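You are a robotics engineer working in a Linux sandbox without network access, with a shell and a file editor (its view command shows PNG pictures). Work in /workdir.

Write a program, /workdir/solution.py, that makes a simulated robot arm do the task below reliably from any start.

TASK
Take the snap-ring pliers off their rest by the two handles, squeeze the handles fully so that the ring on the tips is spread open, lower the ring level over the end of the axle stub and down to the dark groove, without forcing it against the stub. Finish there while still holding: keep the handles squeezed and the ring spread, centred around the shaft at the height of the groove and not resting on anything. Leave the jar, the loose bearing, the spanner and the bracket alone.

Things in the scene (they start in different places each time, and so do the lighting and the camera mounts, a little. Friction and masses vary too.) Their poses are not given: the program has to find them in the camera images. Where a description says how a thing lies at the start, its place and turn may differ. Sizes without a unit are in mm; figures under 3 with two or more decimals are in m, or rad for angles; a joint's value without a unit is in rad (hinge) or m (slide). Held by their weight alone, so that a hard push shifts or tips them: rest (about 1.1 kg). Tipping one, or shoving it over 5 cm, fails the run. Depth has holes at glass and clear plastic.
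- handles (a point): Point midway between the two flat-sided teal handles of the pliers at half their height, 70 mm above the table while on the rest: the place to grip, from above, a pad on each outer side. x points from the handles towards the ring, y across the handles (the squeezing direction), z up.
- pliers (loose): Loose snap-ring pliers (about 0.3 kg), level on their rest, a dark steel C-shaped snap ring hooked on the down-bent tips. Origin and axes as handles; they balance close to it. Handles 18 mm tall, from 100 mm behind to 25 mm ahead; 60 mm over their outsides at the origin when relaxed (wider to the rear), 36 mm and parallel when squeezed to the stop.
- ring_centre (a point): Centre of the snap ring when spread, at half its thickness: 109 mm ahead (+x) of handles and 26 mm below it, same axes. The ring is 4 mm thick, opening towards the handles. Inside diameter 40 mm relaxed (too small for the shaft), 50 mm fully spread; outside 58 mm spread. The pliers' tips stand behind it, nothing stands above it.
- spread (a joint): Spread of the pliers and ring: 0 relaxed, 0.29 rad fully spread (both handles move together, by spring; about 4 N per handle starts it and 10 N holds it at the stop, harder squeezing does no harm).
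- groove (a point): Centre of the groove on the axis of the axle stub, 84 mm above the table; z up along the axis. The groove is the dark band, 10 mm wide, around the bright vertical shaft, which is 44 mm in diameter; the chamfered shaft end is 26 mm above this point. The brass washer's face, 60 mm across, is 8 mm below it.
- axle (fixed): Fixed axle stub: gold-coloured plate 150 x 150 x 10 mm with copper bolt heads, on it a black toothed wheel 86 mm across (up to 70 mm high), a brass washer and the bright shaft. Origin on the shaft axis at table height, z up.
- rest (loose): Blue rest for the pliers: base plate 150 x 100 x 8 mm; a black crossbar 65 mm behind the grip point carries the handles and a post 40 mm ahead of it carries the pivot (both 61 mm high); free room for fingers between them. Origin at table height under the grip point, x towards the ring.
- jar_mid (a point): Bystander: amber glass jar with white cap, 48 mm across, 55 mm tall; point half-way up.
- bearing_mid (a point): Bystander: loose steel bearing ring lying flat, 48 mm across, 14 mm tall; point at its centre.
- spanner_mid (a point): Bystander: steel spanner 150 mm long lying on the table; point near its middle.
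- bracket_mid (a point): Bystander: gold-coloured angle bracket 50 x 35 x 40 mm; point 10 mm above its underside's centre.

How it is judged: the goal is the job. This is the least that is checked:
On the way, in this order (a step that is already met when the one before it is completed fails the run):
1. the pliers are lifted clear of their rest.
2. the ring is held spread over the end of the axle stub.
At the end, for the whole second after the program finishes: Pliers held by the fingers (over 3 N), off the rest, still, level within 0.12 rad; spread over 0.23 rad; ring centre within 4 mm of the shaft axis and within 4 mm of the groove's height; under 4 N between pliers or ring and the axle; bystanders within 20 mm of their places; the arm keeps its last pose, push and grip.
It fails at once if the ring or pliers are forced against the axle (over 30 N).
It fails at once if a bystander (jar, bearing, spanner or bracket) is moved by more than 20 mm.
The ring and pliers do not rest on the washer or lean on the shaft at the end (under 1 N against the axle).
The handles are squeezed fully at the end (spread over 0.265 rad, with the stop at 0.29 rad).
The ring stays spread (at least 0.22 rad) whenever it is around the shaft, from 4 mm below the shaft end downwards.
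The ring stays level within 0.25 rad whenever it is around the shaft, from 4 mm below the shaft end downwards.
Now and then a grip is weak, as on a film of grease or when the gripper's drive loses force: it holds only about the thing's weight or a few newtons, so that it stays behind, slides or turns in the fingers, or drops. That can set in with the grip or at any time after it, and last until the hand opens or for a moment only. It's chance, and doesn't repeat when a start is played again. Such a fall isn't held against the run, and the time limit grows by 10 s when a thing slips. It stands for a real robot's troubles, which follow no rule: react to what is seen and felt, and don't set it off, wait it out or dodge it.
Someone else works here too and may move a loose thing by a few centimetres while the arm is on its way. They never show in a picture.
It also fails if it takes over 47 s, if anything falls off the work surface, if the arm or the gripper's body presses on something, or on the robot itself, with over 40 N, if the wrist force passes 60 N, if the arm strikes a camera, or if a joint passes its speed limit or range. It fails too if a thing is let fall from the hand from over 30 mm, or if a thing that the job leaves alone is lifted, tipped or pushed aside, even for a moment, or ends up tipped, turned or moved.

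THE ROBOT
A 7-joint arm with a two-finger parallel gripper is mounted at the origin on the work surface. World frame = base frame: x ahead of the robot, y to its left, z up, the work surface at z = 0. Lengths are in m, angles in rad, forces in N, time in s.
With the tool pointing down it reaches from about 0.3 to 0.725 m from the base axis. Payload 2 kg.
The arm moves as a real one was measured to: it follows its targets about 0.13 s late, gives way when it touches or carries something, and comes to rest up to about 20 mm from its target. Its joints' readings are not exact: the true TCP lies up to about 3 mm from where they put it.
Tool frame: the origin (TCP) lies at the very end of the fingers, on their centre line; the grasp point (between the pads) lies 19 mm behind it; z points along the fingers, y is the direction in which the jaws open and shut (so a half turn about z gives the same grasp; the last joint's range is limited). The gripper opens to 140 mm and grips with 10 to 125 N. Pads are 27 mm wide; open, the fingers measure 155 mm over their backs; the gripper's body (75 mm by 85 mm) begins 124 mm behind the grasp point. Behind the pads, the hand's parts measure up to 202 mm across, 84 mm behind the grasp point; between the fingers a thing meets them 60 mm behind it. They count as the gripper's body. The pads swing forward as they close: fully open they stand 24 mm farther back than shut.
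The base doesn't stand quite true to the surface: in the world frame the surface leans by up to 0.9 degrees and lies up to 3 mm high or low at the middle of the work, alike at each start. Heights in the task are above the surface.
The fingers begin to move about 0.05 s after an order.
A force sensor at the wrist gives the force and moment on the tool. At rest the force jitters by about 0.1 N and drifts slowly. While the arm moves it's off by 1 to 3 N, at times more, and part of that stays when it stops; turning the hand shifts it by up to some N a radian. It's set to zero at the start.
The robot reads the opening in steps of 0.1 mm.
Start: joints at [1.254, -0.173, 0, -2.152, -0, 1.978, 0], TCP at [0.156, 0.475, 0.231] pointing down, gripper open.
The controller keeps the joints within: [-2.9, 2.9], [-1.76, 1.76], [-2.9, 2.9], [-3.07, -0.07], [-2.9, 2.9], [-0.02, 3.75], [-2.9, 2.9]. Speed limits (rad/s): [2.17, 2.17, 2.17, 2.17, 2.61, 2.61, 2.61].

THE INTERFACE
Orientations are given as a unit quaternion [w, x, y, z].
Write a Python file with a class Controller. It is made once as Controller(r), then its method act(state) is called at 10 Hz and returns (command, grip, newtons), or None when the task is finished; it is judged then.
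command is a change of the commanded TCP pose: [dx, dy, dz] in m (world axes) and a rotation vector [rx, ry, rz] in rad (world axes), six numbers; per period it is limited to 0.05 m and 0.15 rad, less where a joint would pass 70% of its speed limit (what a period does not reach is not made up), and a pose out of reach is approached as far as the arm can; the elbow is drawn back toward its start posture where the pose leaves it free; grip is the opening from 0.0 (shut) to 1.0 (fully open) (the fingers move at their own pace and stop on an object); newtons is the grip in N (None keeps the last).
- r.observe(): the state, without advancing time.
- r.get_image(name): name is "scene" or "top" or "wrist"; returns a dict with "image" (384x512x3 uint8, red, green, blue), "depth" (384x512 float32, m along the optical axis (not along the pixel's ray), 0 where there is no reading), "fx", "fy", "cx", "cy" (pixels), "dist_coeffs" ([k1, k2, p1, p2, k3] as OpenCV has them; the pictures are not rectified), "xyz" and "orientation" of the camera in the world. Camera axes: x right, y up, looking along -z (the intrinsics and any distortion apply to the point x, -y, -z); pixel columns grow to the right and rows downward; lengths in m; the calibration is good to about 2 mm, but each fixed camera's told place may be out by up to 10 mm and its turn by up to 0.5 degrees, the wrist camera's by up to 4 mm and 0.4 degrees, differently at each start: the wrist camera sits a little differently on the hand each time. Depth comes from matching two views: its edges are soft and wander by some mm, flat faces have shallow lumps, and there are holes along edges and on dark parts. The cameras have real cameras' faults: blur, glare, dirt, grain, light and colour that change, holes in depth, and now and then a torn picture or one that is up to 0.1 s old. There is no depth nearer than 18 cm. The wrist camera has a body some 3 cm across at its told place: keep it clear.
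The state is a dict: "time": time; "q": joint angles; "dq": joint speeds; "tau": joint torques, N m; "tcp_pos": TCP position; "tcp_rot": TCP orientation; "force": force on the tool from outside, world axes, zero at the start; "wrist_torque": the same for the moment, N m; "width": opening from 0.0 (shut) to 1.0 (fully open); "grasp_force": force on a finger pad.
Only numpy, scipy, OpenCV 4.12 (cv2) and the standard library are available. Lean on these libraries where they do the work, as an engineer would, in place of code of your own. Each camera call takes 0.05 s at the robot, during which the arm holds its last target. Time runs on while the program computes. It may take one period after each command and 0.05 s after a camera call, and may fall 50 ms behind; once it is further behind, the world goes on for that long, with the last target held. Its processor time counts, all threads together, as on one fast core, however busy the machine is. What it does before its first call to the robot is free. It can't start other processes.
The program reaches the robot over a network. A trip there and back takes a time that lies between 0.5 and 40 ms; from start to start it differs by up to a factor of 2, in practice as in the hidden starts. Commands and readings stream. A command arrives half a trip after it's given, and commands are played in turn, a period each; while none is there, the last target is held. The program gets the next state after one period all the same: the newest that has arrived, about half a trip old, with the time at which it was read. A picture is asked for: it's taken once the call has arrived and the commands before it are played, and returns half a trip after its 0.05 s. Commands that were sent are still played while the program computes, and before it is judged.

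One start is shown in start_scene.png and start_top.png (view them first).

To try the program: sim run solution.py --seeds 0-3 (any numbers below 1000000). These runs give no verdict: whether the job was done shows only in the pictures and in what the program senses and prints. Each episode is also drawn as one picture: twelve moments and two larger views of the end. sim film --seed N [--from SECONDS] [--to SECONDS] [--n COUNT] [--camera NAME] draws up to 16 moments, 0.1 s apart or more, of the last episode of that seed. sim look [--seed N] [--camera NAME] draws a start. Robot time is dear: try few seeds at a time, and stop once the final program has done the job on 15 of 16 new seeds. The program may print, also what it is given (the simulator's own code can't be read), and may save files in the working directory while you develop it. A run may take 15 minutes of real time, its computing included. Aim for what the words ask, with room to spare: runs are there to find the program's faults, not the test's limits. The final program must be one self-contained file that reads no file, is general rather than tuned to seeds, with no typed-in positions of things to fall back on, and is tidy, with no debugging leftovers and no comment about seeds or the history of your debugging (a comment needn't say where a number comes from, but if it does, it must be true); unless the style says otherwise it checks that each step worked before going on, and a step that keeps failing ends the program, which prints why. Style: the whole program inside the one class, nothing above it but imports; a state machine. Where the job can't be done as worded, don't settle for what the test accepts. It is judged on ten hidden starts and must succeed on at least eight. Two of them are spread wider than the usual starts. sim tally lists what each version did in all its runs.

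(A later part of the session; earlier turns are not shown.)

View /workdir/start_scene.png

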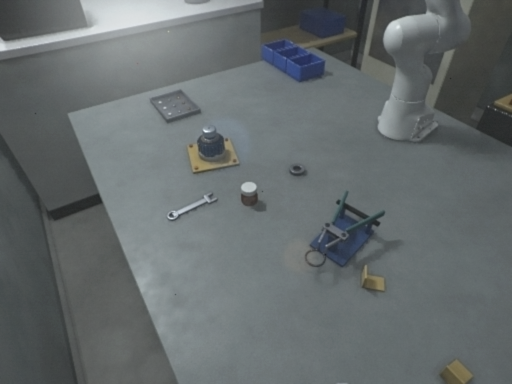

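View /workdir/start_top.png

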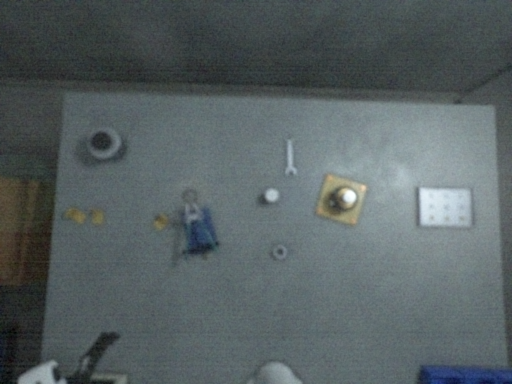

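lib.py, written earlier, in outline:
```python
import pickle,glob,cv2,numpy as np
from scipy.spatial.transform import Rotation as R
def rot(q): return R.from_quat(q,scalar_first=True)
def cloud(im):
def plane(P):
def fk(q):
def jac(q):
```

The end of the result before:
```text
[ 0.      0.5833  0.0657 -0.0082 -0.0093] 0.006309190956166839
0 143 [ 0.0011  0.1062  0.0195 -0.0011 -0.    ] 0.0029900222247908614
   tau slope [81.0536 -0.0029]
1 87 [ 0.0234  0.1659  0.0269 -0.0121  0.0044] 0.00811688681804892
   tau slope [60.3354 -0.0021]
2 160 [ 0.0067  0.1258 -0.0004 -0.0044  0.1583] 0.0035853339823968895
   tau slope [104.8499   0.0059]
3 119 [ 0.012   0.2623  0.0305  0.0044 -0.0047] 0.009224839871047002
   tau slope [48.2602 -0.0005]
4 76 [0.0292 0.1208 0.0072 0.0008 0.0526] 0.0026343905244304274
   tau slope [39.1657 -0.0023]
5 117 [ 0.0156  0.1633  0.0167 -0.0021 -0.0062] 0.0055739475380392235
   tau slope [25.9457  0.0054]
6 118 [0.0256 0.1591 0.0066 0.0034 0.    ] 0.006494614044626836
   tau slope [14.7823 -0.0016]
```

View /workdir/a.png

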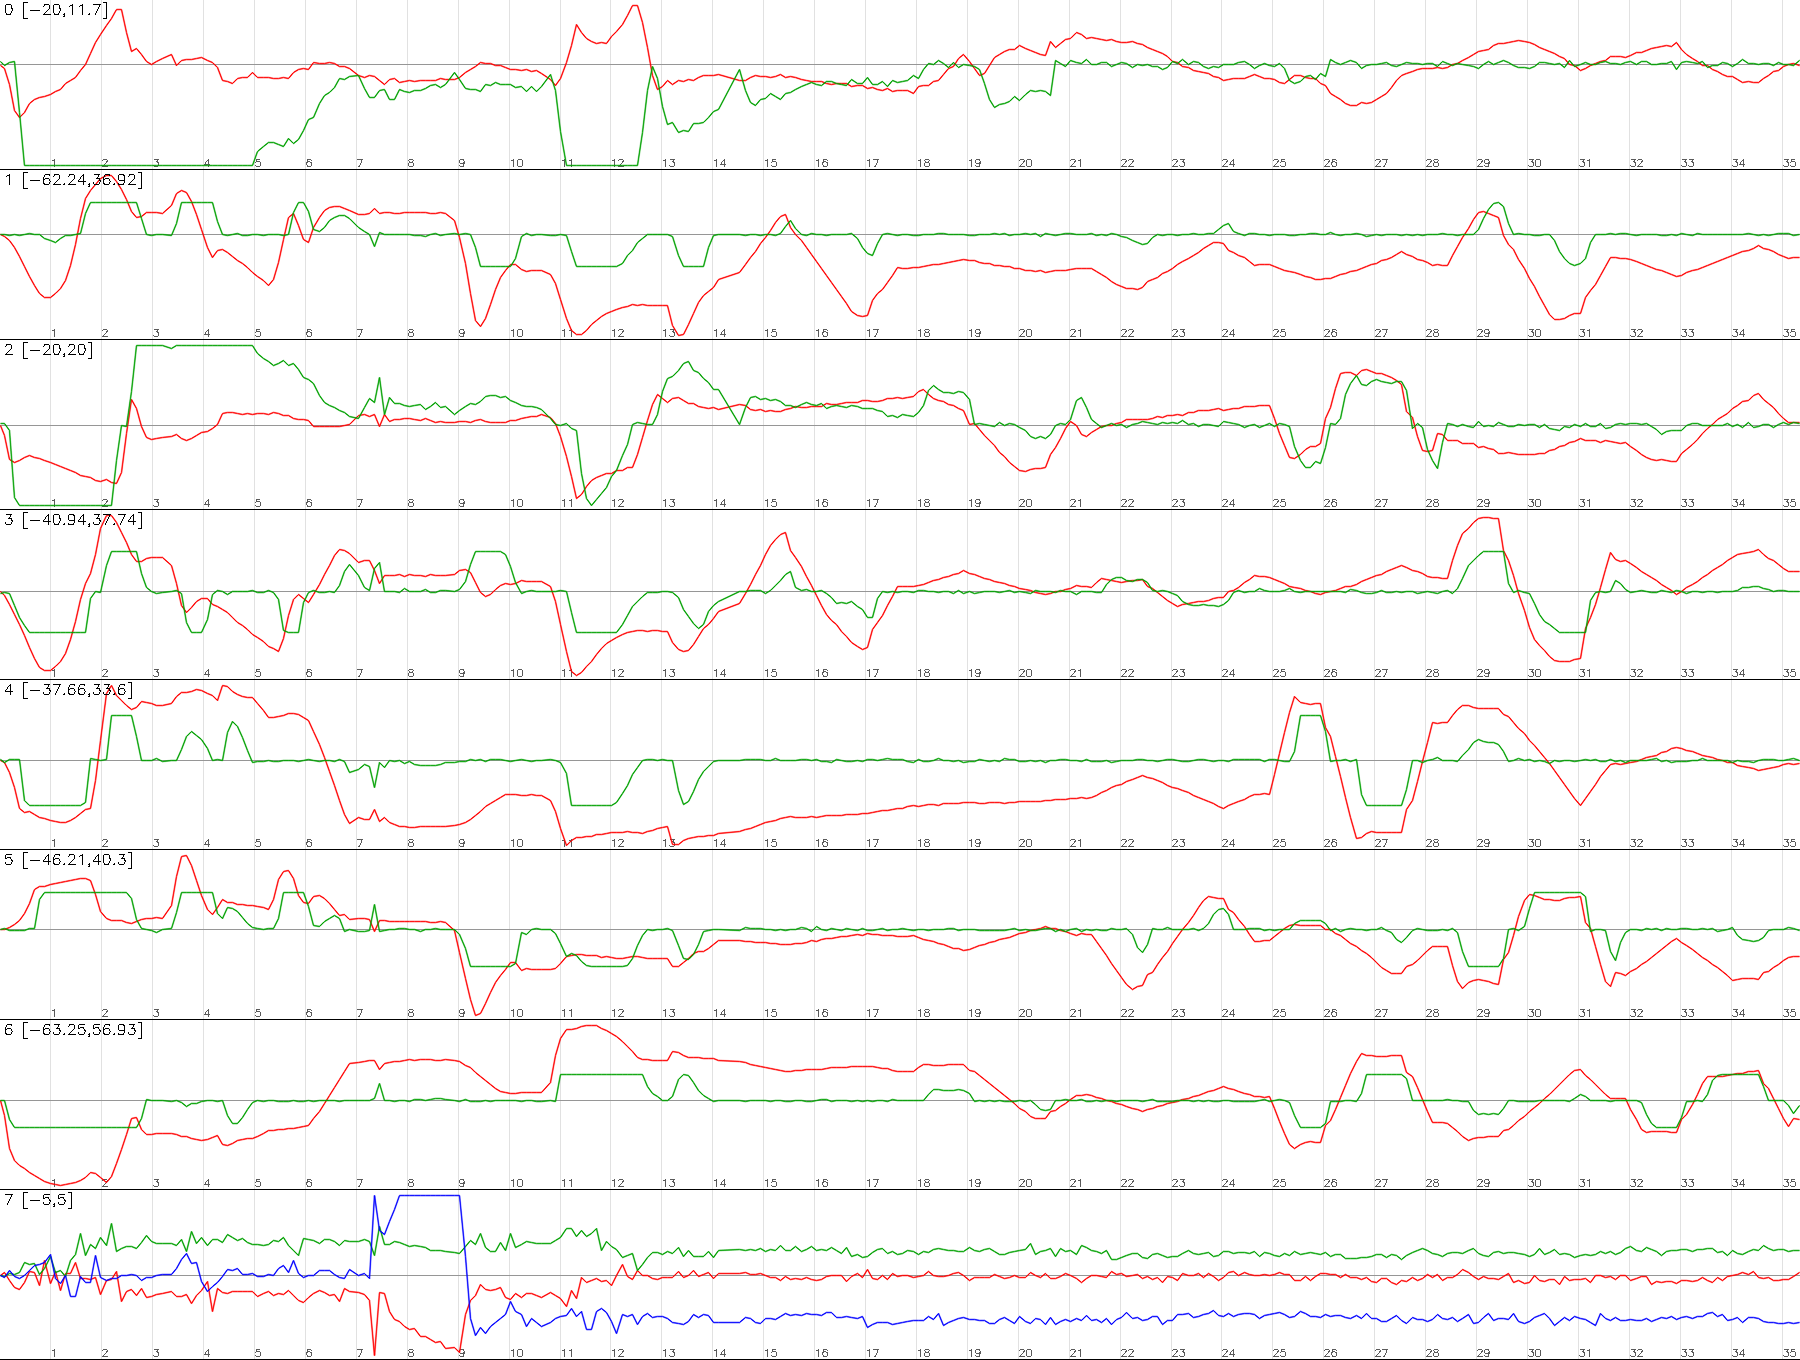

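```bash
cd /workdir; cat > v6.py <<'E'
from lib import *
from scipy.optimize import least_squares
log,ims=pickle.load(open('data/ex2.pkl','rb'))
G=lambda k:np.array([l[0][k] for l in log]);t=G('time');q=G('q');dq=G('dq');tau=G('tau');q0=np.array([1.254,-.173,0,-2.152,0,1.978,0])
def run(w,n=3):
    qc=q[0].copy();Q=[]
    for st,p,qq in log:
        Q.append(qc.copy())
        for i in range(n):
            J,pp,RR=jac(qc);Ji=np.linalg.pinv(J)
            qc=qc+Ji@np.r_[p-pp,(R.from_quat(qq)*R.from_matrix(RR).inv()).as_rotvec()]+(np.eye(7)-Ji@J)@((q0-qc)*w)*(i==0)
    return np.array(Q)
def grav(x):
    F=fk(x);z=F[:,:3,2];o=F[:,:3,3];C=[]
    for i in range(1,7):
        m=np.arange(7)<=i
        C+=[np.cross(z,o[i]-o)[:,2]*m]+[np.cross(z,F[i,:3,a])[:,2]*m for a in range(3)]
    return np.array(C).T
GR=np.array([grav(x) for x in q]);k=((t<7)|(t>9.5))
def fit(Q,L):
    A=[]
    for x,e,v,g in zip(q,Q-q,dq,GR):
        F=fk(x);p=F[-1,:3,3]+F[-1,:3,2]*L;z=F[:,:3,2];Jv=np.cross(z,p-F[:,:3,3]).T;Jw=z.T
        A.append(np.c_[np.diag(e),Jv.T@Jv@e,Jw.T@Jw@e,-np.diag(v),-Jv.T@Jv@v,-Jw.T@Jw@v,g,np.eye(7)])
    A=np.array(A);c=np.linalg.lstsq(A[k].reshape(-1,A.shape[2]),tau[k].ravel(),rcond=1e-7)[0]
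    return c,(A@c-tau)[k],A
for w in([0,.58,.0657,0,0,0,0],[0,0,.04,0,0,0,0],[0,0,.05,0,0,0,0],[0,.05,.05,.05,.05,.05,0],[0,0,.05,0,.05,0,0],[0,.06,.06,.06,.06,.06,0]):
    Q=run(np.array(w))
    print(w,[np.std(fit(Q,L)[1]).round(3) for L in(0,.107,.2,.35)])
r=least_squares(lambda x:fit(run(x[:7],2),x[7])[1].ravel(),[0,0,.05,0,0,0,0,.107],x_scale=.01,max_nfev=6);print(r.x,np.std(r.fun))
Q=run(r.x[:7]);c,res,A=fit(Q,r.x[7]);print(c[:18],c[-7:],res.std(0))
u=A[:,:,:18]@c[:18]
plot([(t,np.c_[np.clip(u[:,j],-4,4),np.clip(dq[:,j]*10,-.3,.3)]) for j in range(7)],'a.png',H=170)
E
python3 v6.py
```

View /workdir/a.png

```text
[0, 0.58, 0.0657, 0, 0, 0, 0] [np.float64(0.203), np.float64(0.181), np.float64(0.229), np.float64(0.299)]
[0, 0, 0.04, 0, 0, 0, 0] [np.float64(0.217), np.float64(0.196), np.float64(0.249), np.float64(0.327)]
[0, 0, 0.05, 0, 0, 0, 0] [np.float64(0.218), np.float64(0.197), np.float64(0.239), np.float64(0.312)]
[0, 0.05, 0.05, 0.05, 0.05, 0.05, 0] [np.float64(0.211), np.float64(0.187), np.float64(0.235), np.float64(0.313)]
[0, 0, 0.05, 0, 0.05, 0, 0] [np.float64(0.208), np.float64(0.187), np.float64(0.241), np.float64(0.318)]
[0, 0.06, 0.06, 0.06, 0.06, 0.06, 0] [np.float64(0.214), np.float64(0.182), np.float64(0.211), np.float64(0.279)]
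[ 0.0003  0.0429  0.0721 -0.3618  0.0433  0.0091 -0.0003  0.09  ] 0.11927418057958353
[ 47.3519  26.9775  47.2321  22.5493  34.2242  22.7478   9.6597 337.9722  12.8604   7.6096   4.6033   7.2944   4.6367   4.474    3.1013   1.5441  46.2202   2.3239] [  0.0987  -1.8335   0.3983 -10.2997   0.2017   4.8677  -0.0558] [0.1189 0.1531 0.1345 0.155  0.0878 0.0788 0.0773]
```

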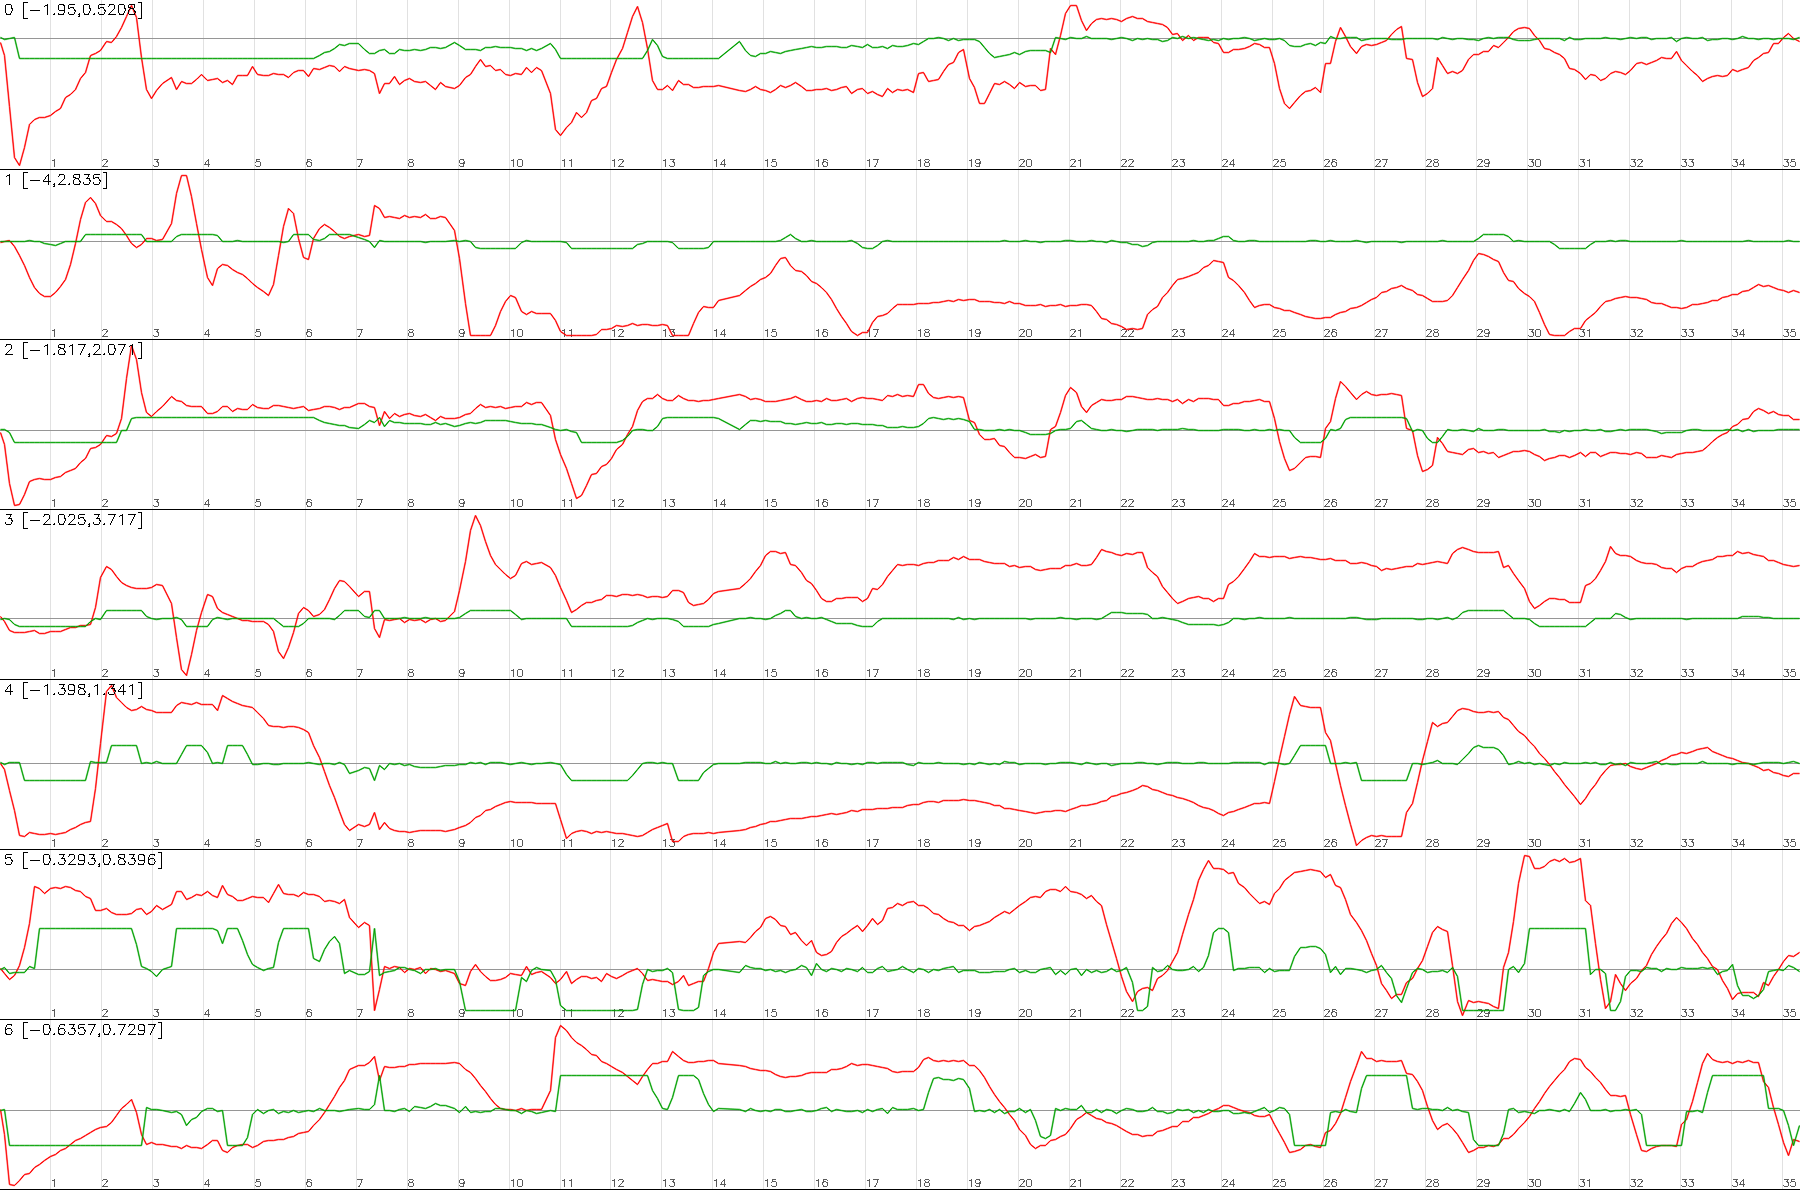

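```bash
cd /workdir; cat > servo_sim.py <<'E'
from lib import *
import sys,itertools
from multiprocessing import Pool
Kq=np.array([40,30,50,25,35,25,10.]);Kx=np.array([400]*3+[15.]*3);Dq=np.array([4,6,5,5,3,2,1.]);Dx=np.array([37]*3+[2.]*3)
q0=np.array([1.254,-.173,0,-2.152,0,1.978,0]);F0=np.array([.5,1.35,.75,.7,1.15,.45,.38])
def Jat(F,p): z=F[:,:3,2];return np.vstack([np.cross(z,p-F[:,:3,3]).T,z.T])
class Arm:
    def __init__(s,q,rng):
        s.q=q.copy();s.qc=q.copy();s.v=np.zeros(7);s.f=F0*rng.uniform(.8,1.25,7);s.b=np.array([-.3,-.9,0,.35,0,.25,.06])*rng.uniform(-.5,.5,7);s.buf=[q.copy()]*3
    def step(s,c):
        a=s.qc.copy()
        if c is not None:
            J,p,Rr=jac(a);p=p+c[:3];Rg=R.from_rotvec(c[3:])*R.from_matrix(Rr)
            for i in range(3):
                J,pp,RR=jac(s.qc);Ji=np.linalg.pinv(J)
                s.qc=s.qc+Ji@np.r_[p-pp,(Rg*R.from_matrix(RR).inv()).as_rotvec()]+(np.eye(7)-Ji@J)[:,2]*-s.qc[2]*.065*(i==0)
        s.buf+=[a+(s.qc-a)*(k+1)/10 for k in range(10 if c is not None else 8)]
        F=fk(s.q);Jf=Jat(F,F[-1,:3,3]+F[-1,:3,2]*.107);K=np.diag(Kq)+Jf.T*Kx@Jf;D=np.diag(Dq)+Jf.T*Dx@Jf
        M=np.eye(7)*.12
        for i,m,p in((2,3.2,F[2,:3,3]),(3,3.6,F[3,:3,3]),(4,3,F[4,:3,3]),(6,2.2,F[6,:3,3]+F[6,:3,2]*.14)):
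            Jm=Jat(F,p)[:3]*(np.arange(7)<=i);M+=m*Jm.T@Jm
        h=.01;A=M+h*D+h*h*K
        while len(s.buf)>3:
            rhs=M@s.v+h*(K@(s.buf.pop(0)-s.q)-s.b);v=s.v
            for it in range(12):
                for j in range(7):
                    x=rhs[j]-A[j]@v+A[j,j]*v[j];v[j]=np.sign(x)*max(abs(x)-h*s.f[j],0)/A[j,j]
            s.q=s.q+h*v
def trial(a):
    (al,a13,eps,ki,kp,grow,ahead),seed=a;rng=np.random.default_rng(seed)
    arm=Arm(np.array([.19,rng.uniform(-.3,.2),rng.uniform(-.2,.2),-2.32,-.21,2.34,-2.0]),rng)
    J,p0,R0=jac(arm.q);ref=np.zeros(6);exp=np.zeros(6);I=np.zeros(6);sent=np.zeros(6);push=np.zeros(7)
    d=np.r_[rng.normal(0,.006,2),-.025,rng.normal(0,.01,3)]
    path=[d*(3*u*u-2*u**3) for u in np.linspace(.1,1,10)]+[d]*10+[d-[0,0,.002*k,0,0,0] for k in range(1,20)];path+=[path[-1]]*10
    E=[];dt=.1
    for k,g in enumerate(path):
        J,p,Rr=jac(arm.q);x=np.r_[p-p0,R.from_matrix(Rr@R0.T).as_rotvec()];Ji=np.linalg.pinv(J)
        exp+=(ref-exp)*(1-np.exp(-dt/.16));e=exp-x
        E.append(e[:3]+np.cross(e[3:],Rr@[-.1,0,.03]))
        F=fk(arm.q);Jf=Jat(F,F[-1,:3,3]+F[-1,:3,2]*.107);K=np.diag(Kq)+Jf.T*Kx@Jf
        w=Ji@(g-x)-ahead*arm.v
        s=np.clip(w/eps,-1,1)
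        push=np.where(push*s>0,push,0)+grow*s*(abs(arm.v)<.004)*(abs(s)>.99)
        u=F0*(al*s+push*abs(s))*[a13,1,a13,1,1,1,1]
        I+=ki*e
        c=g+I+kp*e+J@np.linalg.solve(K,u);dt=.1
        if k>14 and k%3==0:arm.step(None);dt=.18
        arm.step(c-sent);sent=c;ref=g
    E=np.array(E)*1000;L=np.hypot(E[:,0],E[:,1])
    return L[14],L[20:39].max(),L[-6:].max(),abs(E[-6:,2]).max()
if __name__=='__main__':
  P=[(0,0,.001,.2,0,0,0)]+list(itertools.product((.6,.8),(.3,.7),(.0008,.002),(.15,.3),(0,.5),(0,.08),(.1,)))
  with Pool(4) as pool:
    for p in P:
        r=np.array(pool.map(trial,[(p,s) for s in range(12)]));print(p,r.mean(0).round(2),r.max(0).round(2))
E
OMP_NUM_THREADS=1 python3 servo_sim.py
cat > v7.py <<'E'
from lib import *
log,ims=pickle.load(open('data/ex2.pkl','rb'))
out=[]
for k in(3,4,5):
    im=ims[k][0]['wrist'];I=cv2.resize(im['image'][:200,140:290,::-1],None,fx=4,fy=4,interpolation=cv2.INTER_CUBIC)
    D=cv2.resize(cv2.applyColorMap(np.clip((im['depth'][:200,140:290]-.19)*2000,0,255).astype('u1'),cv2.COLORMAP_JET),None,fx=4,fy=4,interpolation=0)
    out.append(np.vstack([I,I//2+D//2]))
cv2.imwrite('a.png',np.hstack(out))
E
python3 v7.py
```

View /workdir/a.png

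```text
(0, 0, 0.001, 0.2, 0, 0, 0) [1.57 1.45 0.64 1.59] [3.28 2.56 2.97 2.88]
(0.6, 0.3, 0.0008, 0.15, 0, 0, 0.1) [0.94 0.86 0.49 1.19] [2.6  2.   1.22 1.48]
(0.6, 0.3, 0.0008, 0.15, 0, 0.08, 0.1) [0.57 0.8  0.58 1.28] [1.51 2.   1.26 1.49]
(0.6, 0.3, 0.0008, 0.15, 0.5, 0, 0.1) [0.64 0.73 0.45 1.12] [1.18 1.66 1.03 1.49]
(0.6, 0.3, 0.0008, 0.15, 0.5, 0.08, 0.1) [0.39 0.86 0.54 0.96] [0.87 1.5  0.8  1.37]
(0.6, 0.3, 0.0008, 0.3, 0, 0, 0.1) [0.77 1.59 0.39 1.25] [1.25 2.25 0.74 1.51]
(0.6, 0.3, 0.0008, 0.3, 0, 0.08, 0.1) [0.69 1.39 0.6  1.15] [1.67 1.75 1.12 1.39]
(0.6, 0.3, 0.0008, 0.3, 0.5, 0, 0.1) [0.33 0.79 0.41 0.61] [0.92 1.56 0.91 1.27]
(0.6, 0.3, 0.0008, 0.3, 0.5, 0.08, 0.1) [0.29 0.99 0.42 0.53] [0.61 1.41 0.69 1.72]
(0.6, 0.3, 0.002, 0.15, 0, 0, 0.1) [0.99 1.   0.5  1.05] [2.66 2.03 1.39 1.33]
(0.6, 0.3, 0.002, 0.15, 0, 0.08, 0.1) [0.63 1.12 0.54 1.02] [1.25 2.03 1.31 1.39]
(0.6, 0.3, 0.002, 0.15, 0.5, 0, 0.1) [0.68 0.83 0.46 0.97] [1.44 1.65 0.94 1.55]
(0.6, 0.3, 0.002, 0.15, 0.5, 0.08, 0.1) [0.5  1.07 0.57 0.97] [1.01 1.64 0.92 1.77]
(0.6, 0.3, 0.002, 0.3, 0, 0, 0.1) [0.61 1.69 0.49 1.08] [1.29 2.56 1.41 1.45]
(0.6, 0.3, 0.002, 0.3, 0, 0.08, 0.1) [0.55 1.41 0.61 1.2 ] [1.21 2.08 1.1  1.96]
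(0.6, 0.3, 0.002, 0.3, 0.5, 0, 0.1) [0.4  0.94 0.55 1.08] [0.98 1.6  1.04 2.26]
(0.6, 0.3, 0.002, 0.3, 0.5, 0.08, 0.1) [0.36 1.15 0.78 1.27] [0.56 1.86 1.22 2.46]
(0.6, 0.7, 0.0008, 0.15, 0, 0, 0.1) [0.95 0.89 0.52 1.21] [2.46 1.99 1.21 1.49]
(0.6, 0.7, 0.0008, 0.15, 0, 0.08, 0.1) [0.6  0.81 0.56 1.18] [1.31 1.24 1.21 1.39]
(0.6, 0.7, 0.0008, 0.15, 0.5, 0, 0.1) [0.67 0.69 0.5  1.09] [1.06 1.65 1.09 1.48]
(0.6, 0.7, 0.0008, 0.15, 0.5, 0.08, 0.1) [0.36 0.92 0.6  0.91] [0.7  1.45 1.15 1.28]
(0.6, 0.7, 0.0008, 0.3, 0, 0, 0.1) [0.74 1.61 0.39 1.25] [1.22 2.29 0.8  1.41]
(0.6, 0.7, 0.0008, 0.3, 0, 0.08, 0.1) [0.59 1.17 0.5  1.16] [1.22 1.7  0.96 1.52]
(0.6, 0.7, 0.0008, 0.3, 0.5, 0, 0.1) [0.37 0.9  0.59 0.59] [0.81 1.7  1.5  1.02]
(0.6, 0.7, 0.0008, 0.3, 0.5, 0.08, 0.1) [0.36 1.11 0.56 0.52] [0.76 1.67 1.33 1.8 ]
(0.6, 0.7, 0.002, 0.15, 0, 0, 0.1) [0.97 1.   0.5  1.04] [2.54 1.96 1.6  1.49]
(0.6, 0.7, 0.002, 0.15, 0, 0.08, 0.1) [0.65 1.13 0.57 1.06] [1.07 1.73 1.3  1.38]
(0.6, 0.7, 0.002, 0.15, 0.5, 0, 0.1) [0.7  0.82 0.45 0.97] [1.38 1.65 0.94 1.56]
(0.6, 0.7, 0.002, 0.15, 0.5, 0.08, 0.1) [0.5  1.09 0.5  1.01] [0.8  1.66 1.16 2.09]
(0.6, 0.7, 0.002, 0.3, 0, 0, 0.1) [0.61 1.66 0.5  1.08] [1.06 2.57 1.18 1.33]
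(0.6, 0.7, 0.002, 0.3, 0, 0.08, 0.1) [0.56 1.39 0.58 1.07] [1.29 2.27 1.   1.61]
(0.6, 0.7, 0.002, 0.3, 0.5, 0, 0.1) [0.36 0.93 0.57 1.01] [0.79 1.63 1.19 1.88]
(0.6, 0.7, 0.002, 0.3, 0.5, 0.08, 0.1) [0.4  1.16 0.69 1.19] [0.93 1.68 1.16 2.53]
(0.8, 0.3, 0.0008, 0.15, 0, 0, 0.1) [0.72 0.78 0.46 1.06] [1.3  1.57 0.93 1.39]
(0.8, 0.3, 0.0008, 0.15, 0, 0.08, 0.1) [0.44 0.93 0.58 0.8 ] [0.88 1.52 1.18 1.41]
(0.8, 0.3, 0.0008, 0.15, 0.5, 0, 0.1) [0.48 0.67 0.38 0.84] [0.81 1.23 0.94 1.28]
(0.8, 0.3, 0.0008, 0.15, 0.5, 0.08, 0.1) [0.39 0.89 0.6  0.65] [1.05 1.34 1.42 1.7 ]
(0.8, 0.3, 0.0008, 0.3, 0, 0, 0.1) [0.74 1.43 0.41 0.93] [1.13 2.07 1.07 1.34]
(0.8, 0.3, 0.0008, 0.3, 0, 0.08, 0.1) [0.47 1.15 0.71 0.75] [0.91 1.89 1.59 1.33]
(0.8, 0.3, 0.0008, 0.3, 0.5, 0, 0.1) [0.27 0.74 0.35 0.38] [0.9  1.35 0.78 0.7 ]
(0.8, 0.3, 0.0008, 0.3, 0.5, 0.08, 0.1) [0.3  0.95 0.64 0.67] [0.62 1.51 1.09 1.68]
(0.8, 0.3, 0.002, 0.15, 0, 0, 0.1) [0.75 0.93 0.41 0.95] [1.53 1.66 0.9  1.14]
(0.8, 0.3, 0.002, 0.15, 0, 0.08, 0.1) [0.69 1.06 0.5  0.79] [1.4  1.81 0.96 1.68]
(0.8, 0.3, 0.002, 0.15, 0.5, 0, 0.1) [0.5  0.84 0.55 0.99] [1.06 1.54 0.94 1.74]
(0.8, 0.3, 0.002, 0.15, 0.5, 0.08, 0.1) [0.52 1.   0.66 0.8 ] [0.97 1.69 1.3  1.64]
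(0.8, 0.3, 0.002, 0.3, 0, 0, 0.1) [0.65 1.51 0.44 1.09] [1.35 2.18 0.82 1.83]
(0.8, 0.3, 0.002, 0.3, 0, 0.08, 0.1) [0.49 1.12 0.58 0.86] [1.31 2.13 1.24 1.28]
(0.8, 0.3, 0.002, 0.3, 0.5, 0, 0.1) [0.36 0.95 0.48 0.74] [1.05 1.51 0.95 1.89]
(0.8, 0.3, 0.002, 0.3, 0.5, 0.08, 0.1) [0.45 1.22 0.53 0.73] [0.82 1.87 1.05 1.7 ]
(0.8, 0.7, 0.0008, 0.15, 0, 0, 0.1) [0.69 0.78 0.52 1.04] [1.13 1.31 1.1  1.38]
(0.8, 0.7, 0.0008, 0.15, 0, 0.08, 0.1) [0.51 0.95 0.55 0.71] [1.44 1.3  1.04 1.38]
(0.8, 0.7, 0.0008, 0.15, 0.5, 0, 0.1) [0.47 0.75 0.69 0.82] [0.73 1.24 1.75 1.32]
(0.8, 0.7, 0.0008, 0.15, 0.5, 0.08, 0.1) [0.5  1.1  0.62 0.63] [1.62 2.34 1.14 1.73]
(0.8, 0.7, 0.0008, 0.3, 0, 0, 0.1) [0.67 1.47 0.39 0.89] [0.98 2.   0.99 1.34]
(0.8, 0.7, 0.0008, 0.3, 0, 0.08, 0.1) [0.57 1.19 0.65 0.72] [1.59 2.14 1.18 1.64]
(0.8, 0.7, 0.0008, 0.3, 0.5, 0, 0.1) [0.22 0.85 0.65 0.39] [0.53 1.68 2.16 1.1 ]
(0.8, 0.7, 0.0008, 0.3, 0.5, 0.08, 0.1) [0.37 1.16 0.66 0.47] [1.87 2.77 1.5  1.33]
(0.8, 0.7, 0.002, 0.15, 0, 0, 0.1) [0.76 0.92 0.48 0.93] [1.42 1.54 1.14 1.16]
(0.8, 0.7, 0.002, 0.15, 0, 0.08, 0.1) [0.67 1.11 0.53 0.81] [1.17 1.96 1.08 1.48]
(0.8, 0.7, 0.002, 0.15, 0.5, 0, 0.1) [0.49 0.83 0.58 0.93] [1.01 1.47 0.83 1.29]
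(0.8, 0.7, 0.002, 0.15, 0.5, 0.08, 0.1) [0.5  0.98 0.71 0.69] [0.85 1.61 1.24 1.76]
(0.8, 0.7, 0.002, 0.3, 0, 0, 0.1) [0.55 1.47 0.49 1.12] [1.   2.12 0.76 1.9 ]
(0.8, 0.7, 0.002, 0.3, 0, 0.08, 0.1) [0.37 1.   0.53 0.83] [1.   1.73 0.96 1.3 ]
(0.8, 0.7, 0.002, 0.3, 0.5, 0, 0.1) [0.43 1.05 0.56 0.88] [0.94 1.38 1.17 2.09]
(0.8, 0.7, 0.002, 0.3, 0.5, 0.08, 0.1) [0.45 1.29 0.61 0.61] [0.66 1.77 1.58 2.02]
```

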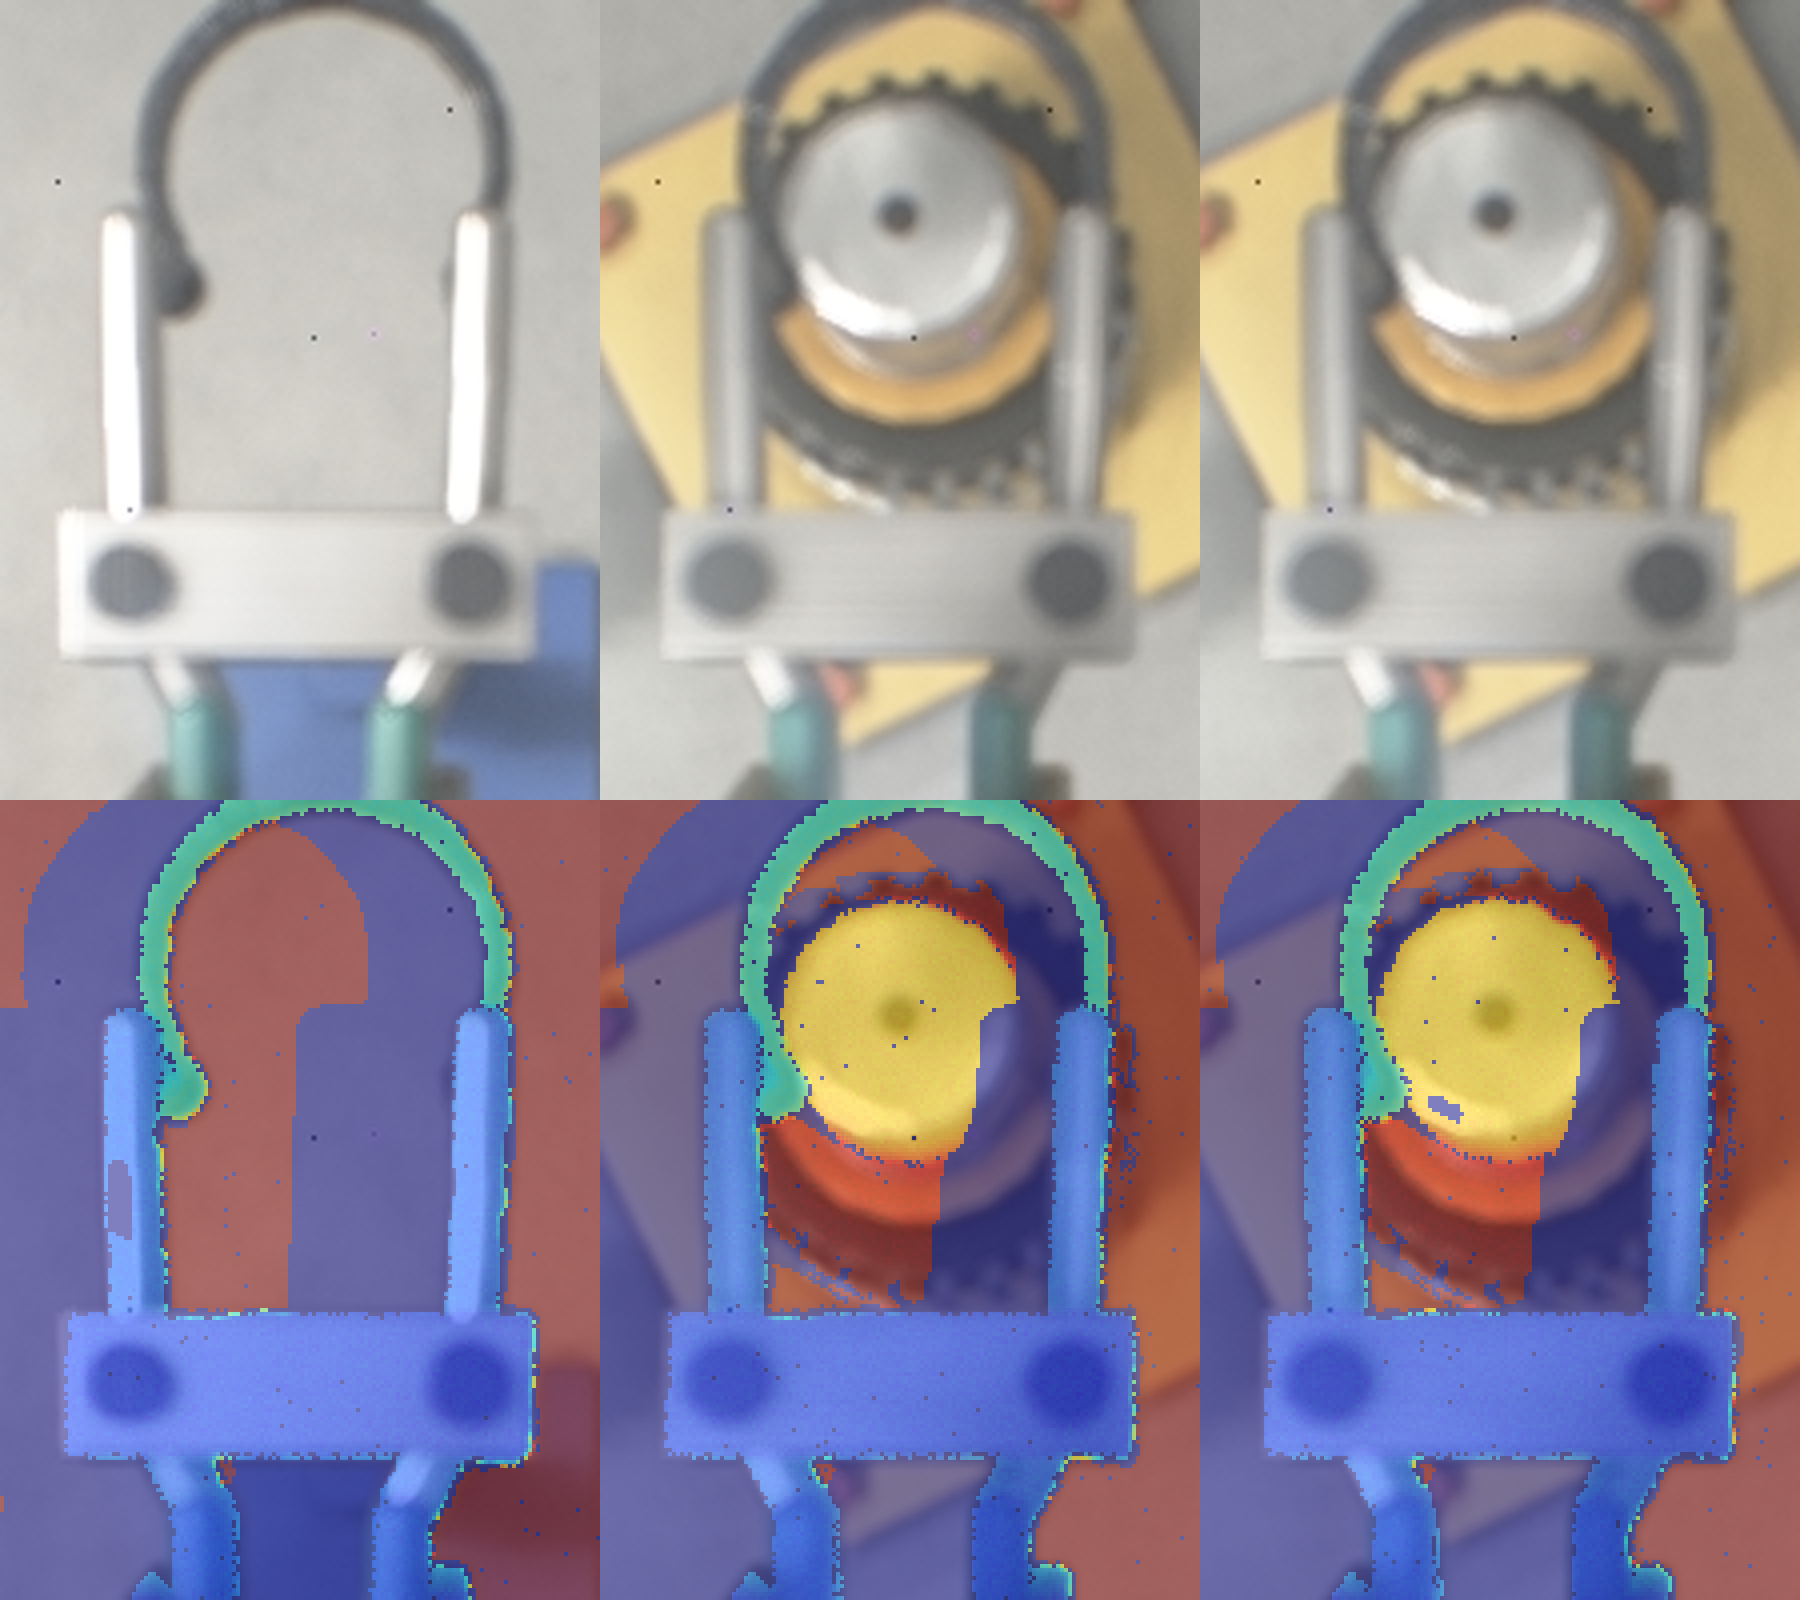

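```bash
cd /workdir; cat > v8.py <<'E'
from lib import *
log,ims=pickle.load(open('data/ex2.pkl','rb'))
def sc(a,b,ra,rb,S=8):
    I=np.full(((rb[1]-rb[0])*S,(ra[1]-ra[0])*S,3),255,'u1')
    for x in range(ra[0],ra[1],5):
        cv2.line(I,((x-ra[0])*S,0),((x-ra[0])*S,9999),(200 if x%10==0 else 235,)*3);x%10 or cv2.putText(I,str(x),((x-ra[0])*S,12),0,.4,(0,0,255))
    for y in range(rb[0],rb[1],5):
        cv2.line(I,(0,(rb[1]-y)*S),(9999,(rb[1]-y)*S),(200 if y%10==0 else 235,)*3);y%10 or cv2.putText(I,str(y),(0,(rb[1]-y)*S),0,.4,(0,0,255))
    for x,y in zip(a,b):
        if ra[0]<x<ra[1] and rb[0]<y<rb[1]:cv2.circle(I,(int((x-ra[0])*S),int((rb[1]-y)*S)),1,(120,0,0),-1)
    return I
im=ims[3][0]['wrist'];P,ok=cloud(im);c,_=plane(P[ok][::7]);n=np.r_[-c[:2],1]
a=P[144:148,171:174].mean((0,1));b=P[144:148,256:260].mean((0,1));print(np.linalg.norm(a-b))
y=(a-b)/np.linalg.norm(a-b);x=np.cross(y,n);x/=np.linalg.norm(x);L=(P[ok]-(a+b)/2)@np.c_[x,y,np.cross(x,y)]*1000+[40,0,9.5];L=L[L[:,2]>-35]
A=np.vstack([sc(L[:,0],L[:,1],(-10,150),(-40,40)),sc(L[:,0],L[:,2],(-10,150),(-35,15))])
im=ims[4][0]['wrist'];P,ok=cloud(im);o=P[51:56,212:217][ok[51:56,212:217]].mean(0);Q=(P[ok]-o)*1000;h=Q@n;r=np.linalg.norm(Q-h[:,None]*n,axis=1)
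k=(L[:,0]>55)&(L[:,0]<80);k2=(L[:,0]>18)&(L[:,0]<24)
B=np.hstack([sc(r,h+110,(0,80),(55,115)),np.vstack([sc(L[k,1],L[k,2],(-40,40),(-15,15)),sc(L[k2,1],L[k2,2],(-40,40),(-15,15))])])
cv2.imwrite('a.png',np.vstack([A,B]))
E
python3 v8.py
```

View /workdir/a.png

```text
0.04587541837432448
```

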